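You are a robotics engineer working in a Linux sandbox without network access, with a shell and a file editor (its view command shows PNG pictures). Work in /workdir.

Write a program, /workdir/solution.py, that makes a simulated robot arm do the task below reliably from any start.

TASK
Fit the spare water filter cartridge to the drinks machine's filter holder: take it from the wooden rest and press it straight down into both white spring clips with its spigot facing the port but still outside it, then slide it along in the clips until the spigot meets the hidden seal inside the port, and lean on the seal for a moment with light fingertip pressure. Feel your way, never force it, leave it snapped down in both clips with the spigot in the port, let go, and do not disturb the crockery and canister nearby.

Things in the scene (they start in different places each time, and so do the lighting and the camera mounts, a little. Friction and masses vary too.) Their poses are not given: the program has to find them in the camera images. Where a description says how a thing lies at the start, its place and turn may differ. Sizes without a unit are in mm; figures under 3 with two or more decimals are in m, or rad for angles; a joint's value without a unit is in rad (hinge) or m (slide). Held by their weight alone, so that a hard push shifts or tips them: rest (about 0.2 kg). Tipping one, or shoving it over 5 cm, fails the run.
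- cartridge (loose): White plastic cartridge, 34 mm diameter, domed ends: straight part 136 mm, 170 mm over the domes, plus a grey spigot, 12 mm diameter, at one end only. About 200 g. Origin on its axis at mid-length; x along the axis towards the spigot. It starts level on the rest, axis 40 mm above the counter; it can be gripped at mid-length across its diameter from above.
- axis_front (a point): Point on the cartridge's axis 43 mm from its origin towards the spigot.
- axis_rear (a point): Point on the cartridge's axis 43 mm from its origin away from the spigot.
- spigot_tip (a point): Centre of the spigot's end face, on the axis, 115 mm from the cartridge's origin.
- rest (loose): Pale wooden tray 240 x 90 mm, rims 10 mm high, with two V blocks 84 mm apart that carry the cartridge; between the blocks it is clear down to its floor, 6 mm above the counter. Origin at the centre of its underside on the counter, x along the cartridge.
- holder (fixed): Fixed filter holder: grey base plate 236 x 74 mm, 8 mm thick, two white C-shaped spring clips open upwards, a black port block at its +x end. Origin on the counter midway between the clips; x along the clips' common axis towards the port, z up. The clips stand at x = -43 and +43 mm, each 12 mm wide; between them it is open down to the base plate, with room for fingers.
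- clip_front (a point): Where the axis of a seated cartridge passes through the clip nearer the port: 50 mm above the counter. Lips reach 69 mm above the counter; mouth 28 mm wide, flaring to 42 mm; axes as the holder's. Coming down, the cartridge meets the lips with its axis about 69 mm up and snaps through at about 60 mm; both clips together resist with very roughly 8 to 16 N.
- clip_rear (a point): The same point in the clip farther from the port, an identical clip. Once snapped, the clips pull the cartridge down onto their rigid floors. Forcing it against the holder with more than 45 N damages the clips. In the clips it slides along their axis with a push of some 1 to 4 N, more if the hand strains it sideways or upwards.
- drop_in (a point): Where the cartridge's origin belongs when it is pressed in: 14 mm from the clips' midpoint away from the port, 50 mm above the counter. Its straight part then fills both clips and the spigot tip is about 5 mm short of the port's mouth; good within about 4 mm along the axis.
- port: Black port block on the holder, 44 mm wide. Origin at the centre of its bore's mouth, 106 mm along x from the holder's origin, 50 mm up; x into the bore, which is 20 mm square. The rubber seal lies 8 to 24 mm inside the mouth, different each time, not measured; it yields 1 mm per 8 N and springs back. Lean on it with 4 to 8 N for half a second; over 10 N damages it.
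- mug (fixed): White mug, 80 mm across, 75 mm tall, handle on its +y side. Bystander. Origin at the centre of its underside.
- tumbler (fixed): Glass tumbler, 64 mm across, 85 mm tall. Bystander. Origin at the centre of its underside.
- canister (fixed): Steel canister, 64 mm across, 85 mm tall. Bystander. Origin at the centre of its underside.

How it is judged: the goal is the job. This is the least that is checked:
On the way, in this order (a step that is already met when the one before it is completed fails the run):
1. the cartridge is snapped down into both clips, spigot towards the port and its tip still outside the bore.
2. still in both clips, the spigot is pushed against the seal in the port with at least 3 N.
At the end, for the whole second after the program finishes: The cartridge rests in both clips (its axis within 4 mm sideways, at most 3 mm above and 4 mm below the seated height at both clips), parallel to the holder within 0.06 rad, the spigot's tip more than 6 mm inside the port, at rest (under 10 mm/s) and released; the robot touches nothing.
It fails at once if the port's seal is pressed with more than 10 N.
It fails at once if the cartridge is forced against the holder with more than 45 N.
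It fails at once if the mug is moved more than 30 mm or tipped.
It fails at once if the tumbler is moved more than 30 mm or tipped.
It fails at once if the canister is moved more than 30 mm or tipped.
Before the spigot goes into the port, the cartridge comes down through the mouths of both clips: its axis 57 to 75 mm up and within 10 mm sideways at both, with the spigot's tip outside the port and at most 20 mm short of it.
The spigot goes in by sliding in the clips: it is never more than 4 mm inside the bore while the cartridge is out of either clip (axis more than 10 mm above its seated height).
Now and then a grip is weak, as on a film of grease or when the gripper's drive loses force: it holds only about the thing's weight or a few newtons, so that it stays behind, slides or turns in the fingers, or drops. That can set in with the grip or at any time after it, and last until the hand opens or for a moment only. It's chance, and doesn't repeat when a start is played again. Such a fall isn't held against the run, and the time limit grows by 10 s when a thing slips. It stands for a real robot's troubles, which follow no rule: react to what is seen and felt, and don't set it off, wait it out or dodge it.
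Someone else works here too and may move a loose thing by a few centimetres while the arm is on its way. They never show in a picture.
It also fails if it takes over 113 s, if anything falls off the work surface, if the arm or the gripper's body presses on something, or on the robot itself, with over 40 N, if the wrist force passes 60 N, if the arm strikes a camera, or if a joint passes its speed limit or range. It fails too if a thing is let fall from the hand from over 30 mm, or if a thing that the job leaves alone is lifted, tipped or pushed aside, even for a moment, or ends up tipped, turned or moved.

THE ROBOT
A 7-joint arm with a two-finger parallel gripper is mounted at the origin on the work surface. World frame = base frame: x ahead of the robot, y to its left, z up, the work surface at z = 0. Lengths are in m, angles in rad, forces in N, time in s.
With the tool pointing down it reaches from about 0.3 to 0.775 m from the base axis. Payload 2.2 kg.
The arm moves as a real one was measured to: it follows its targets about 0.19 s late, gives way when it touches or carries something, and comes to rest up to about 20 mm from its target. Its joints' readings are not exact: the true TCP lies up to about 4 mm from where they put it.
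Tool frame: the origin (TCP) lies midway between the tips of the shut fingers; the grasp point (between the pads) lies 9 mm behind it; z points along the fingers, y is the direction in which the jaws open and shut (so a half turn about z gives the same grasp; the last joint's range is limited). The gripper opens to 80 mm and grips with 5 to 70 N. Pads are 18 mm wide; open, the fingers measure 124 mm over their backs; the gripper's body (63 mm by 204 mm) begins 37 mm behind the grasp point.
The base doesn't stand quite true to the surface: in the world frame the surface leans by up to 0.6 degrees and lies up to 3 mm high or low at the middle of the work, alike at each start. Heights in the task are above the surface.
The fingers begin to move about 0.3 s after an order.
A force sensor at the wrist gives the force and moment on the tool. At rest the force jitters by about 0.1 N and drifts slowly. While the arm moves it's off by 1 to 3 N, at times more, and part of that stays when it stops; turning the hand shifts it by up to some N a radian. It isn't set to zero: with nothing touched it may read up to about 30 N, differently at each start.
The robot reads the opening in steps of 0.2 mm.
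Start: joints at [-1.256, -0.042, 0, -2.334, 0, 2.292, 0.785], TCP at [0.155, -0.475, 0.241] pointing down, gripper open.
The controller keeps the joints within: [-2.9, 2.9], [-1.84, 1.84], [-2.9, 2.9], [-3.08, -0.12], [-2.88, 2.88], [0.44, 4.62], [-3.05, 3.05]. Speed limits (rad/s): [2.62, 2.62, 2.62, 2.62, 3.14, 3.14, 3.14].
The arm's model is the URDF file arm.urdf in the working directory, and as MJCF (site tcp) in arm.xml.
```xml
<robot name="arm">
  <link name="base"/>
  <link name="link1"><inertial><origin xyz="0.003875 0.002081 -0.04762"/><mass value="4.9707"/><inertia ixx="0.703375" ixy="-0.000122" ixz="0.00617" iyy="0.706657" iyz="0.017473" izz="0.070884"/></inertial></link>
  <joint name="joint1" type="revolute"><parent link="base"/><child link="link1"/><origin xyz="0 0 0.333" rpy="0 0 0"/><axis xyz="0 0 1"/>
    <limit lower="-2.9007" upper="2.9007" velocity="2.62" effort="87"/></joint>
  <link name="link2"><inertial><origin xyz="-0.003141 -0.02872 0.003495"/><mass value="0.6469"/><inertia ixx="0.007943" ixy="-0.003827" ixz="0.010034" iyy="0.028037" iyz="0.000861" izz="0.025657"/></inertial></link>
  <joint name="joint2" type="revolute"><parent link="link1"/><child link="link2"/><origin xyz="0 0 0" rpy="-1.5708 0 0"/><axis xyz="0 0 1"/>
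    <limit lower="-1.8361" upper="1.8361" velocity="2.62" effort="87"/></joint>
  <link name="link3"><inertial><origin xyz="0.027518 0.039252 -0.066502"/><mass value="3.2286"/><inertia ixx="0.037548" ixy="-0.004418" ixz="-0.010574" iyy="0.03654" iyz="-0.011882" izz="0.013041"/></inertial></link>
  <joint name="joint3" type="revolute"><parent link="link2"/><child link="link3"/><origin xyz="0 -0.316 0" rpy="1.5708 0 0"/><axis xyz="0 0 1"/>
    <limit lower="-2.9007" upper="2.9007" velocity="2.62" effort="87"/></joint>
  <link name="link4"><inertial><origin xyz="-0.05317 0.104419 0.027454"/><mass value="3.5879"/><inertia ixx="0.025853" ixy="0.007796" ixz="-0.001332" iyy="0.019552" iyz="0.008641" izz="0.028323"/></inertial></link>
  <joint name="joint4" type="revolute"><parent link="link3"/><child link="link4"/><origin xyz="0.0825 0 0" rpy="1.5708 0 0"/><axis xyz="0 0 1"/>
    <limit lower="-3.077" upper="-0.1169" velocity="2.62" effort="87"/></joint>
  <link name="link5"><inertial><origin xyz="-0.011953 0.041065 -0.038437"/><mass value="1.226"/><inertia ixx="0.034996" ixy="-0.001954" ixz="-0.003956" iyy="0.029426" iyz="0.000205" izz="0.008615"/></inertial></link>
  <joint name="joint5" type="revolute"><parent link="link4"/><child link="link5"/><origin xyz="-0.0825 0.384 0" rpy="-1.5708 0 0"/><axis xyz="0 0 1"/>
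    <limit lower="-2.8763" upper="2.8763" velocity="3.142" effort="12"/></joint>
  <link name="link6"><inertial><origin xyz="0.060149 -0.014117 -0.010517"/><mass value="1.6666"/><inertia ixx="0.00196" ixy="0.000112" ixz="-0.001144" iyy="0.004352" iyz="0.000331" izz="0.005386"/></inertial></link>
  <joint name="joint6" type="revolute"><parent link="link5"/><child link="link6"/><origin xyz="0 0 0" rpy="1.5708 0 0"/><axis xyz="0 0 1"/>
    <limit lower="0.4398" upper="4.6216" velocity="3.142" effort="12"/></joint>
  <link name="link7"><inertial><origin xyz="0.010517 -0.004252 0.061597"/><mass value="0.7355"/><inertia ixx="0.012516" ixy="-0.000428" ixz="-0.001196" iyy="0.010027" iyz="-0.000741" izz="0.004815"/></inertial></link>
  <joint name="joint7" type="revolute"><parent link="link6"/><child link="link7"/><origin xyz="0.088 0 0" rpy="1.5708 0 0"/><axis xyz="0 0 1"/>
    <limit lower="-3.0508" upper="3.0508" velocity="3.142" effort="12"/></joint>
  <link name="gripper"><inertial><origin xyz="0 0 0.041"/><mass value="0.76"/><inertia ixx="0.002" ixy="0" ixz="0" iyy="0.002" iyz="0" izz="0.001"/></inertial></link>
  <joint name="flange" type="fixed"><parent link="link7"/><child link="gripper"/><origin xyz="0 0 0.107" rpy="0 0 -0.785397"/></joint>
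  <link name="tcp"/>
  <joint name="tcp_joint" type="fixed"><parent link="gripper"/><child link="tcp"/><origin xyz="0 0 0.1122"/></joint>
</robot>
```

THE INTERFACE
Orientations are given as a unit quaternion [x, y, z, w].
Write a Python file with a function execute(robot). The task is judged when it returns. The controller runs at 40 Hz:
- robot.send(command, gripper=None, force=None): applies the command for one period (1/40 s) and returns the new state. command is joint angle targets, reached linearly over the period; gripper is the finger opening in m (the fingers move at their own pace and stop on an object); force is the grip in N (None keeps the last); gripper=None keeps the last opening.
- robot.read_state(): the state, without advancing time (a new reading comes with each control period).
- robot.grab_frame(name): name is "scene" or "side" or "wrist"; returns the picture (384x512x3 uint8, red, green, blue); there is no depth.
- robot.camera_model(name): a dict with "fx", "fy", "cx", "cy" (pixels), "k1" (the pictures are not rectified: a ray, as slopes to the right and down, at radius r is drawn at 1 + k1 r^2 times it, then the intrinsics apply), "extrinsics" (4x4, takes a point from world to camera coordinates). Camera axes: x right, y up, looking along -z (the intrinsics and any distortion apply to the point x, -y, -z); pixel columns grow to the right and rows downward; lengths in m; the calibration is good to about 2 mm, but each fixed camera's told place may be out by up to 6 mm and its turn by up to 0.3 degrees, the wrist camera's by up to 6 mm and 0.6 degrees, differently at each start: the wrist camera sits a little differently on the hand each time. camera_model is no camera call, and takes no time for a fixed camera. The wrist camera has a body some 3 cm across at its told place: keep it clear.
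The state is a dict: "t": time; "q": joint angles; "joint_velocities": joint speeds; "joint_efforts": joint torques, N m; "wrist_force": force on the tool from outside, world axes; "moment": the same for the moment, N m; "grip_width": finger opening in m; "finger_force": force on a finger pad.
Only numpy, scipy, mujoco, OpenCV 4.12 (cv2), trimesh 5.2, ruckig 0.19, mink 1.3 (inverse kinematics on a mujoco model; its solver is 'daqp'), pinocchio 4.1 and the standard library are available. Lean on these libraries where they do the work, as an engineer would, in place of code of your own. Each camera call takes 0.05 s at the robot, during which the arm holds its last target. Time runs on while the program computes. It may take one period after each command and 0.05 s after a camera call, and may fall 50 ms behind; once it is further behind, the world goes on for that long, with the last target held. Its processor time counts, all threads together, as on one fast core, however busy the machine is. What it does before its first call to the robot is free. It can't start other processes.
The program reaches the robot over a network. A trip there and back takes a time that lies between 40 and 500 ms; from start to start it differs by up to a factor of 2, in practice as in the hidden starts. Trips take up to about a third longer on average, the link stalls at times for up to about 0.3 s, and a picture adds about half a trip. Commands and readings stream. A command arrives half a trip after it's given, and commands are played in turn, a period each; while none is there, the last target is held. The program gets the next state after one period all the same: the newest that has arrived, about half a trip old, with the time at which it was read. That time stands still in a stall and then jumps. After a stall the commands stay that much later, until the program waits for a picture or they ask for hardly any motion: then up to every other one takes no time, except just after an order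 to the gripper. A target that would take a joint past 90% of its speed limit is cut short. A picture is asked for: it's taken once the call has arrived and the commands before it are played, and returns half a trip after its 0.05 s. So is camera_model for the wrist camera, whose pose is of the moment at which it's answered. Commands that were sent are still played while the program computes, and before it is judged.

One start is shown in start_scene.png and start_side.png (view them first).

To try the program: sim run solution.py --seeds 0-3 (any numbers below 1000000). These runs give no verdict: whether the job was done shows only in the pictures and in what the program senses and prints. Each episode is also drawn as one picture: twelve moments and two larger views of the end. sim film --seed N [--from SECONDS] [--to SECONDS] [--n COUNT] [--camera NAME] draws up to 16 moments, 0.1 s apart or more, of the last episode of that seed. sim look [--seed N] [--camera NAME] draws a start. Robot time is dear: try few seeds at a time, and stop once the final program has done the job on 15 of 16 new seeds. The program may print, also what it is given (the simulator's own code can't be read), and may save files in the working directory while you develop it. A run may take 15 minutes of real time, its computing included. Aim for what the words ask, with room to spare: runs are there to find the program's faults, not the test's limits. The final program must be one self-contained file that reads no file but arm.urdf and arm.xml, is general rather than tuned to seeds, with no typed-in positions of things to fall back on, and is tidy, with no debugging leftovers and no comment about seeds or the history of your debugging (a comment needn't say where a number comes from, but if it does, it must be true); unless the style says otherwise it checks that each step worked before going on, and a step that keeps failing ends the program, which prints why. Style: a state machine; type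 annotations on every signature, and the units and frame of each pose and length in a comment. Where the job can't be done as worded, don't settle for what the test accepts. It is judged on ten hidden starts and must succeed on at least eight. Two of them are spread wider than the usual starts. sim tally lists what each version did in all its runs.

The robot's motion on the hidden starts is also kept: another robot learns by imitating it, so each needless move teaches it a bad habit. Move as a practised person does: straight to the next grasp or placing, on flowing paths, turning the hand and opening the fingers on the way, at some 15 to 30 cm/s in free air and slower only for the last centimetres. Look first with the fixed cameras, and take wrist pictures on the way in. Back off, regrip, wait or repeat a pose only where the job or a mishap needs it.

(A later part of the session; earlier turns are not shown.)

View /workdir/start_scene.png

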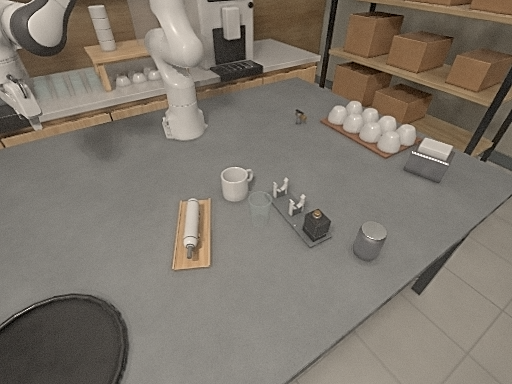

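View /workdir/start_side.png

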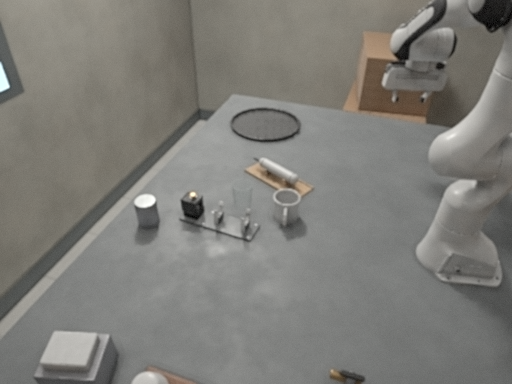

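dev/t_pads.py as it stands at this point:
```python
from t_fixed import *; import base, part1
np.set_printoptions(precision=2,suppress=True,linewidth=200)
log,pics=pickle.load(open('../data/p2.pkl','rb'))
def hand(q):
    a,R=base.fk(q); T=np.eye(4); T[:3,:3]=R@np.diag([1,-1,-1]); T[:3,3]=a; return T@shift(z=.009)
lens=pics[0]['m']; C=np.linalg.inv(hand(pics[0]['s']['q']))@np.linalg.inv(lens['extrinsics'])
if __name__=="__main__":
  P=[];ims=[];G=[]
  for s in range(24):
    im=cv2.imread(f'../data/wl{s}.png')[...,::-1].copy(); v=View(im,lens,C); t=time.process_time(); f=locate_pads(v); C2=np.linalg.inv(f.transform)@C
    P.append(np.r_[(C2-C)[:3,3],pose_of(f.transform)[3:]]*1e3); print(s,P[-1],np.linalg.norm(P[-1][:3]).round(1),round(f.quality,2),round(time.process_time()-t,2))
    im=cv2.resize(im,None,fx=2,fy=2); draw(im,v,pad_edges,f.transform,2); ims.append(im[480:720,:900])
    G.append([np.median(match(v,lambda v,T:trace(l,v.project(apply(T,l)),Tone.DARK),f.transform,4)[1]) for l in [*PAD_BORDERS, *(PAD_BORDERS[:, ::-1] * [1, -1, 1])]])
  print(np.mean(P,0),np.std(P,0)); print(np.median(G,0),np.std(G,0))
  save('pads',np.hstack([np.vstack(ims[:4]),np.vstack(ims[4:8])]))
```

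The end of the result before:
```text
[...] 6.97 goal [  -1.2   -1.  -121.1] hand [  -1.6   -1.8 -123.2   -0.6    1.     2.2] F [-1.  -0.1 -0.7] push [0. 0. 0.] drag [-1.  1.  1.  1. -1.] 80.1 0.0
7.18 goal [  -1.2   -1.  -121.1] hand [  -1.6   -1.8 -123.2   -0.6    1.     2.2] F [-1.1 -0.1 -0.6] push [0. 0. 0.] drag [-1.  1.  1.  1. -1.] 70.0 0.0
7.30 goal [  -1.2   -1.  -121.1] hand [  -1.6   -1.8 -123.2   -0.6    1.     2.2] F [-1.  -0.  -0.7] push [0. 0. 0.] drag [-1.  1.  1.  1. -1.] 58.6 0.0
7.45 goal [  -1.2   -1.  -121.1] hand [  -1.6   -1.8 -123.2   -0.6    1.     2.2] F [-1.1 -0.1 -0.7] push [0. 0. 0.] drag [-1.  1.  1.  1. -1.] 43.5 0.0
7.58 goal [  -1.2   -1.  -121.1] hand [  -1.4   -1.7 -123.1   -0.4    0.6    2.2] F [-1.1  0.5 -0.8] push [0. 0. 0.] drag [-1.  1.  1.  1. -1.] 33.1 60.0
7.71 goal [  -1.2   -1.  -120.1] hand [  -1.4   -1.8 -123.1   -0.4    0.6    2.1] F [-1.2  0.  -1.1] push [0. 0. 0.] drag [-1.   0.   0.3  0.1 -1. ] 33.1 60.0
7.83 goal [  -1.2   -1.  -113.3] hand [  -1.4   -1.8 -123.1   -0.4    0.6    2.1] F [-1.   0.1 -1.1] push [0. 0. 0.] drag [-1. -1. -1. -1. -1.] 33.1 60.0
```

```bash
cd /workdir/dev; export OMP_NUM_THREADS=1 OPENBLAS_NUM_THREADS=1; cat > t_z.py <<'E'
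from t_pads import *
rows=[]
for s in (1,2,3):
    log,pics,m=pickle.load(open(f'../data/r{s}.pkl','rb'))
    C2=np.linalg.inv(locate_pads(View(pics[2]['im'],lens,C)).transform)@C; ims=[]; g=np.eye(4)
    for i in (3,4,5,len(pics)-3):
        p=pics[i]; v=View(p['im'],lens,C2); f=track_cartridge(v,g); g=f.transform; im=cv2.resize(p['im'],None,fx=1.5,fy=1.5,interpolation=cv2.INTER_CUBIC); draw(im,v,cartridge_edges,f.transform,1.5); ims.append(im[:,50:550])
        print(s,i,pose_of(g)*1e3,'hand z',hand(p['s']['q'])[2,3]*1e3,'freepitch',pose_of(refine(v,cartridge_edges,g,(.004,.003,.01,0,.1,.03)).transform)*1e3)
    rows.append(np.hstack(ims))
save('w1',np.vstack(rows))
for s in range(5):
    log,pics,m=pickle.load(open(f'../data/r{s}.pkl','rb'))
    for i in (2,3,4,5):
        p=pics[i]; l=log[p['n']-1]; q=log[p['n']+8]['q']; print(s,i,'err',(q-l['qd'])*1e3,'drag',l['drag'],'late',((hand(q)-hand(p['s']['q']))[:3,3]*1e3))
E
python t_z.py
```

View /workdir/pics/w1.png

```text
1 3 [ 1.35  1.07  0.57  0.   -3.36  1.29] hand z 48.04935291463783 freepitch [  1.49   1.12   0.04   0.01 -13.33  -0.02]
1 4 [-0.68  0.27 -5.84  0.92 -9.62 -6.68] hand z 198.19940307904034 freepitch [-0.79  0.12 -5.45  0.91 -3.57 -4.27]
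1 5 [-0.7   0.09 -5.56  0.91 -8.78 -4.89] hand z 84.38911306259469 freepitch [-0.81 -0.03 -5.14  0.89 -1.6  -3.1 ]
1 8 [-0.3  -0.27 -6.65  0.86 -9.66 -0.26] hand z 60.07370825118817 freepitch [ -0.17  -0.2   -6.89   0.87 -16.99  -1.82]
2 3 [  0.32  -0.96  23.19   3.37 150.79  29.02] hand z 43.281785904153196 freepitch [  0.21  -1.08  23.59   3.89 161.05  32.42]
2 4 [ -2.42  -0.04  -5.54   0.06 -21.71   0.66] hand z 200.2571721863255 freepitch [ -2.42  -0.04  -5.51   0.06 -21.44   0.61]
2 5 [ -2.41  -0.14  -5.33   0.08 -21.42  -0.29] hand z 85.04476418446964 freepitch [ -2.43  -0.15  -5.29   0.07 -20.46  -0.07]
2 8 [ -1.4   -0.17  -7.35  -0.13 -21.24   9.32] hand z 62.763960519878424 freepitch [ -1.4   -0.17  -7.37  -0.13 -21.17   9.23]
3 3 [-0.75  2.83  0.29 -0.11 -1.41  3.62] hand z 46.98780500250356 freepitch [-0.68  2.84  0.11 -0.11 -5.76  3.11]
3 4 [ -1.48   3.02  -9.3    1.48 -56.84 -18.43] hand z 198.27491898022998 freepitch [ -1.47   2.73  -8.39   1.52 -54.54 -19.04]
3 5 [ -1.15   0.69  -3.5    1.27 -54.84 -15.29] hand z 79.28184035600216 freepitch [-2.11 -0.17 -1.06  0.43 -5.17  2.82]
3 6 [ -2.14  -0.12  -1.    -0.45 -15.99   1.26] hand z 54.07952338116036 freepitch [ -2.15  -0.15  -0.92  -0.46 -15.2    1.59]
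0 2 err [ 1.23  2.41 -0.09  1.49  0.03  2.24  1.18] drag [ 1.    1.    0.    1.    0.99 -1.   -1.  ] late [-0.02 -0.03 -0.01]
0 3 err [-1.72  4.9  -0.09 -0.06  0.17  4.43 -0.73] drag [-1.    1.    0.    1.    0.82  1.   -0.94] late [ 0.01 -0.02  0.01]
0 4 err [ 3.46  0.65 -0.22 -1.17  1.08  0.72  0.45] drag [ 1.  1.  0.  1.  1. -1.  1.] late [ 0.03 -0.02  0.01]
0 5 err [ 6.86  5.52 -4.69 -1.73 -0.41  2.7   1.2 ] drag [1.   1.   0.   1.   1.   1.   0.63] late [-0.01 -0.   -0.01]
1 2 err [ 3.72  0.77 -0.06  0.27  0.06  1.34  2.61] drag [ 1.  1.  0.  1. -1. -1. -1.] late [0.03 0.02 0.07]
1 3 err [ 2.85  2.44 -0.07 -1.59  0.12  2.8   1.24] drag [-0.6  1.   0.   1.  -1.   1.   1. ] late [0.47 0.31 0.39]
1 4 err [-1.16  3.55 -5.18 -0.68 -0.06  2.33 -3.38] drag [-1.    1.    0.    1.   -0.81 -1.   -1.  ] late [ 0.   -0.01  0.01]
1 5 err [-2.72  8.15 -2.82 -0.24  6.32  3.85  0.37] drag [-1.  1.  0.  1. -1.  1.  1.] late [-0.   -0.01  0.  ]
2 2 err [ 5.58  2.08 -0.28  1.26  0.06  1.31  3.82] drag [ 1.  1.  0.  1. -1. -1.  1.] late [0.01 0.02 0.  ]
2 3 err [-0.51  3.72 -0.42 -0.75  0.18  3.34 -0.11] drag [-1.    1.    0.    1.   -1.    1.   -0.95] late [ 0.88 -0.51  0.67]
2 4 err [ 4.54 -1.37 -0.43 -1.49  0.03  0.93  2.84] drag [ 1.    1.    0.    1.   -0.85 -1.   -1.  ] late [0.   0.01 0.01]
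2 5 err [ 6.27  2.98 -4.48 -1.24 -4.24  3.35 -3.69] drag [ 1.  1.  0.  1.  1.  1. -1.] late [-0.    0.01  0.  ]
3 2 err [4.56 3.83 0.2  2.24 0.03 0.34 4.77] drag [ 1.  1.  0.  1. -1. -1.  1.] late [-0.01 -0.02 -0.  ]
3 3 err [-0.52  4.83  0.19 -0.27  0.14  1.63  0.97] drag [ 0.98  1.    0.    1.   -1.    1.   -0.93] late [0.06 0.03 0.03]
3 4 err [ 1.66  3.78 -5.34 -0.25  0.03  2.32 -1.81] drag [-1.   1.   0.   1.  -0.8 -1.  -1. ] late [-0.01 -0.   -0.01]
3 5 err [-2.74  9.8  -3.17  0.71  5.46  4.85  0.77] drag [-1.  1.  0.  1. -1.  1.  1.] late [ 0.    0.02 -0.01]
4 2 err [ 3.39  0.51 -0.41  0.07  0.08  2.16  2.21] drag [ 1.    1.    0.    1.   -0.13 -1.   -1.  ] late [ 0.07 -0.04  0.13]
4 3 err [-0.33  2.31 -0.54 -1.66  0.14  4.03  0.18] drag [-1.    1.    0.    1.   -0.23  1.   -0.97] late [ 0.45 -0.24  0.37]
4 4 err [ 5.6   0.07 -0.69 -1.13  0.04  0.45  3.28] drag [ 1.    1.    0.    1.   -0.08 -1.    1.  ] late [ 0.01 -0.    0.02]
4 5 err [ 8.7   4.07 -3.46 -1.01  4.87  2.62  1.42] drag [ 0.83  1.    0.    1.   -1.    1.    1.  ] late [-0.01 -0.01 -0.02]
```

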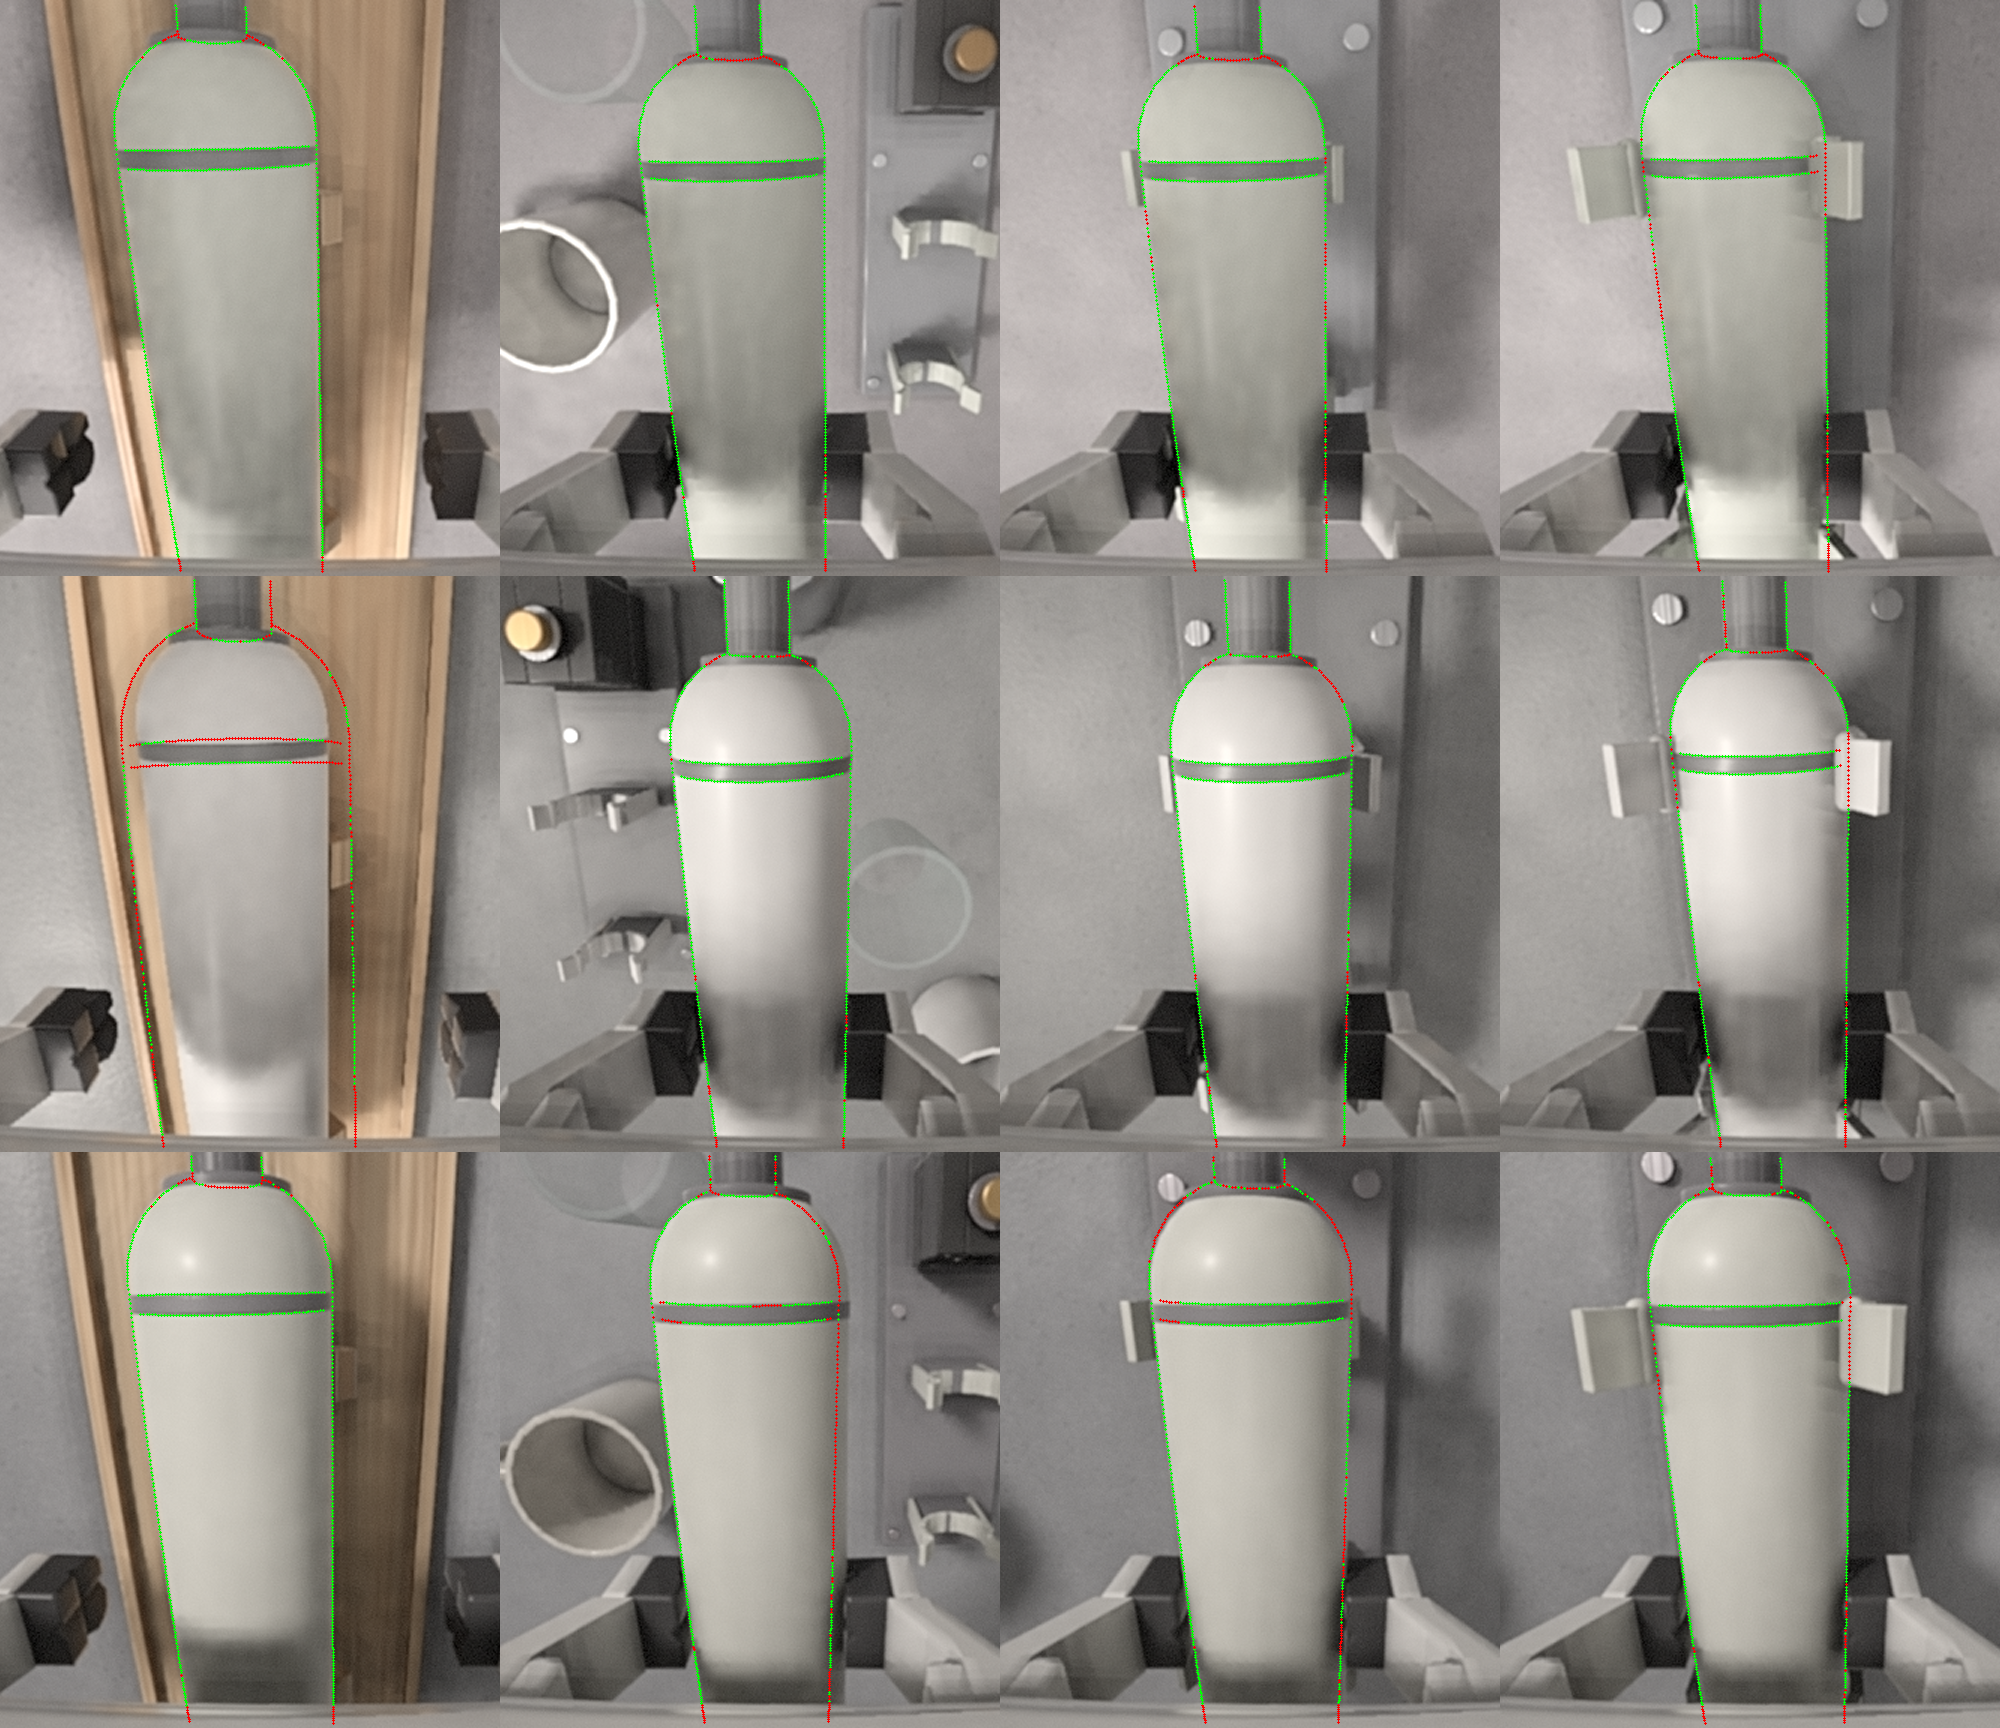

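```bash
cd /workdir/dev; export OMP_NUM_THREADS=1 OPENBLAS_NUM_THREADS=1; cat > ff.py <<'E'
import pickle,sys
for s in sys.argv[1:]:
    log,pics,m=pickle.load(open(f'../data/r{s}.pkl','rb')); last=None; o=[]
    for l in log:
        k=(round(l['grip_width']*1e3,1),round(l['finger_force']))
        if k!=last and k[0]<35: o.append(f"{l['t']:.2f}:{k[0]}/{k[1]}")
        last=k
    print(s,' '.join(o))
E
python ff.py 0 1 2 3 4; cd ..; sim film --seed 1 --from 8.8 --to 12.2 --n 16 --camera wrist
```

```text
0 8.74:33.4/41 8.76:33.1/55
1 9.07:33.6/17 9.09:33.1/60 10.91:33.4/29 10.92:33.4/26 10.94:33.6/21 10.97:33.6/20 10.99:33.1/60 11.02:33.0/60 16.92:33.4/13 16.94:34.7/1 18.86:34.5/3 18.88:33.0/60 18.91:32.8/60
2 7.55:33.6/17 7.58:33.1/60 9.78:33.4/26 9.81:33.6/18 9.83:33.6/16 9.84:33.6/15 9.92:33.0/60 15.82:33.3/28 15.84:34.2/0 17.99:33.1/53 18.02:32.8/60 34.31:33.3/13 34.33:34.5/0
3 9.72:33.6/17 9.74:33.1/60 30.80:33.3/28 30.82:34.2/0
4 7.21:34.4/0 7.23:33.1/60 14.78:33.0/60 14.81:33.1/60 15.70:33.0/60 15.85:33.1/60 26.43:33.4/12 26.45:34.7/0
picture: /workdir/pics/part_0_1.png
```

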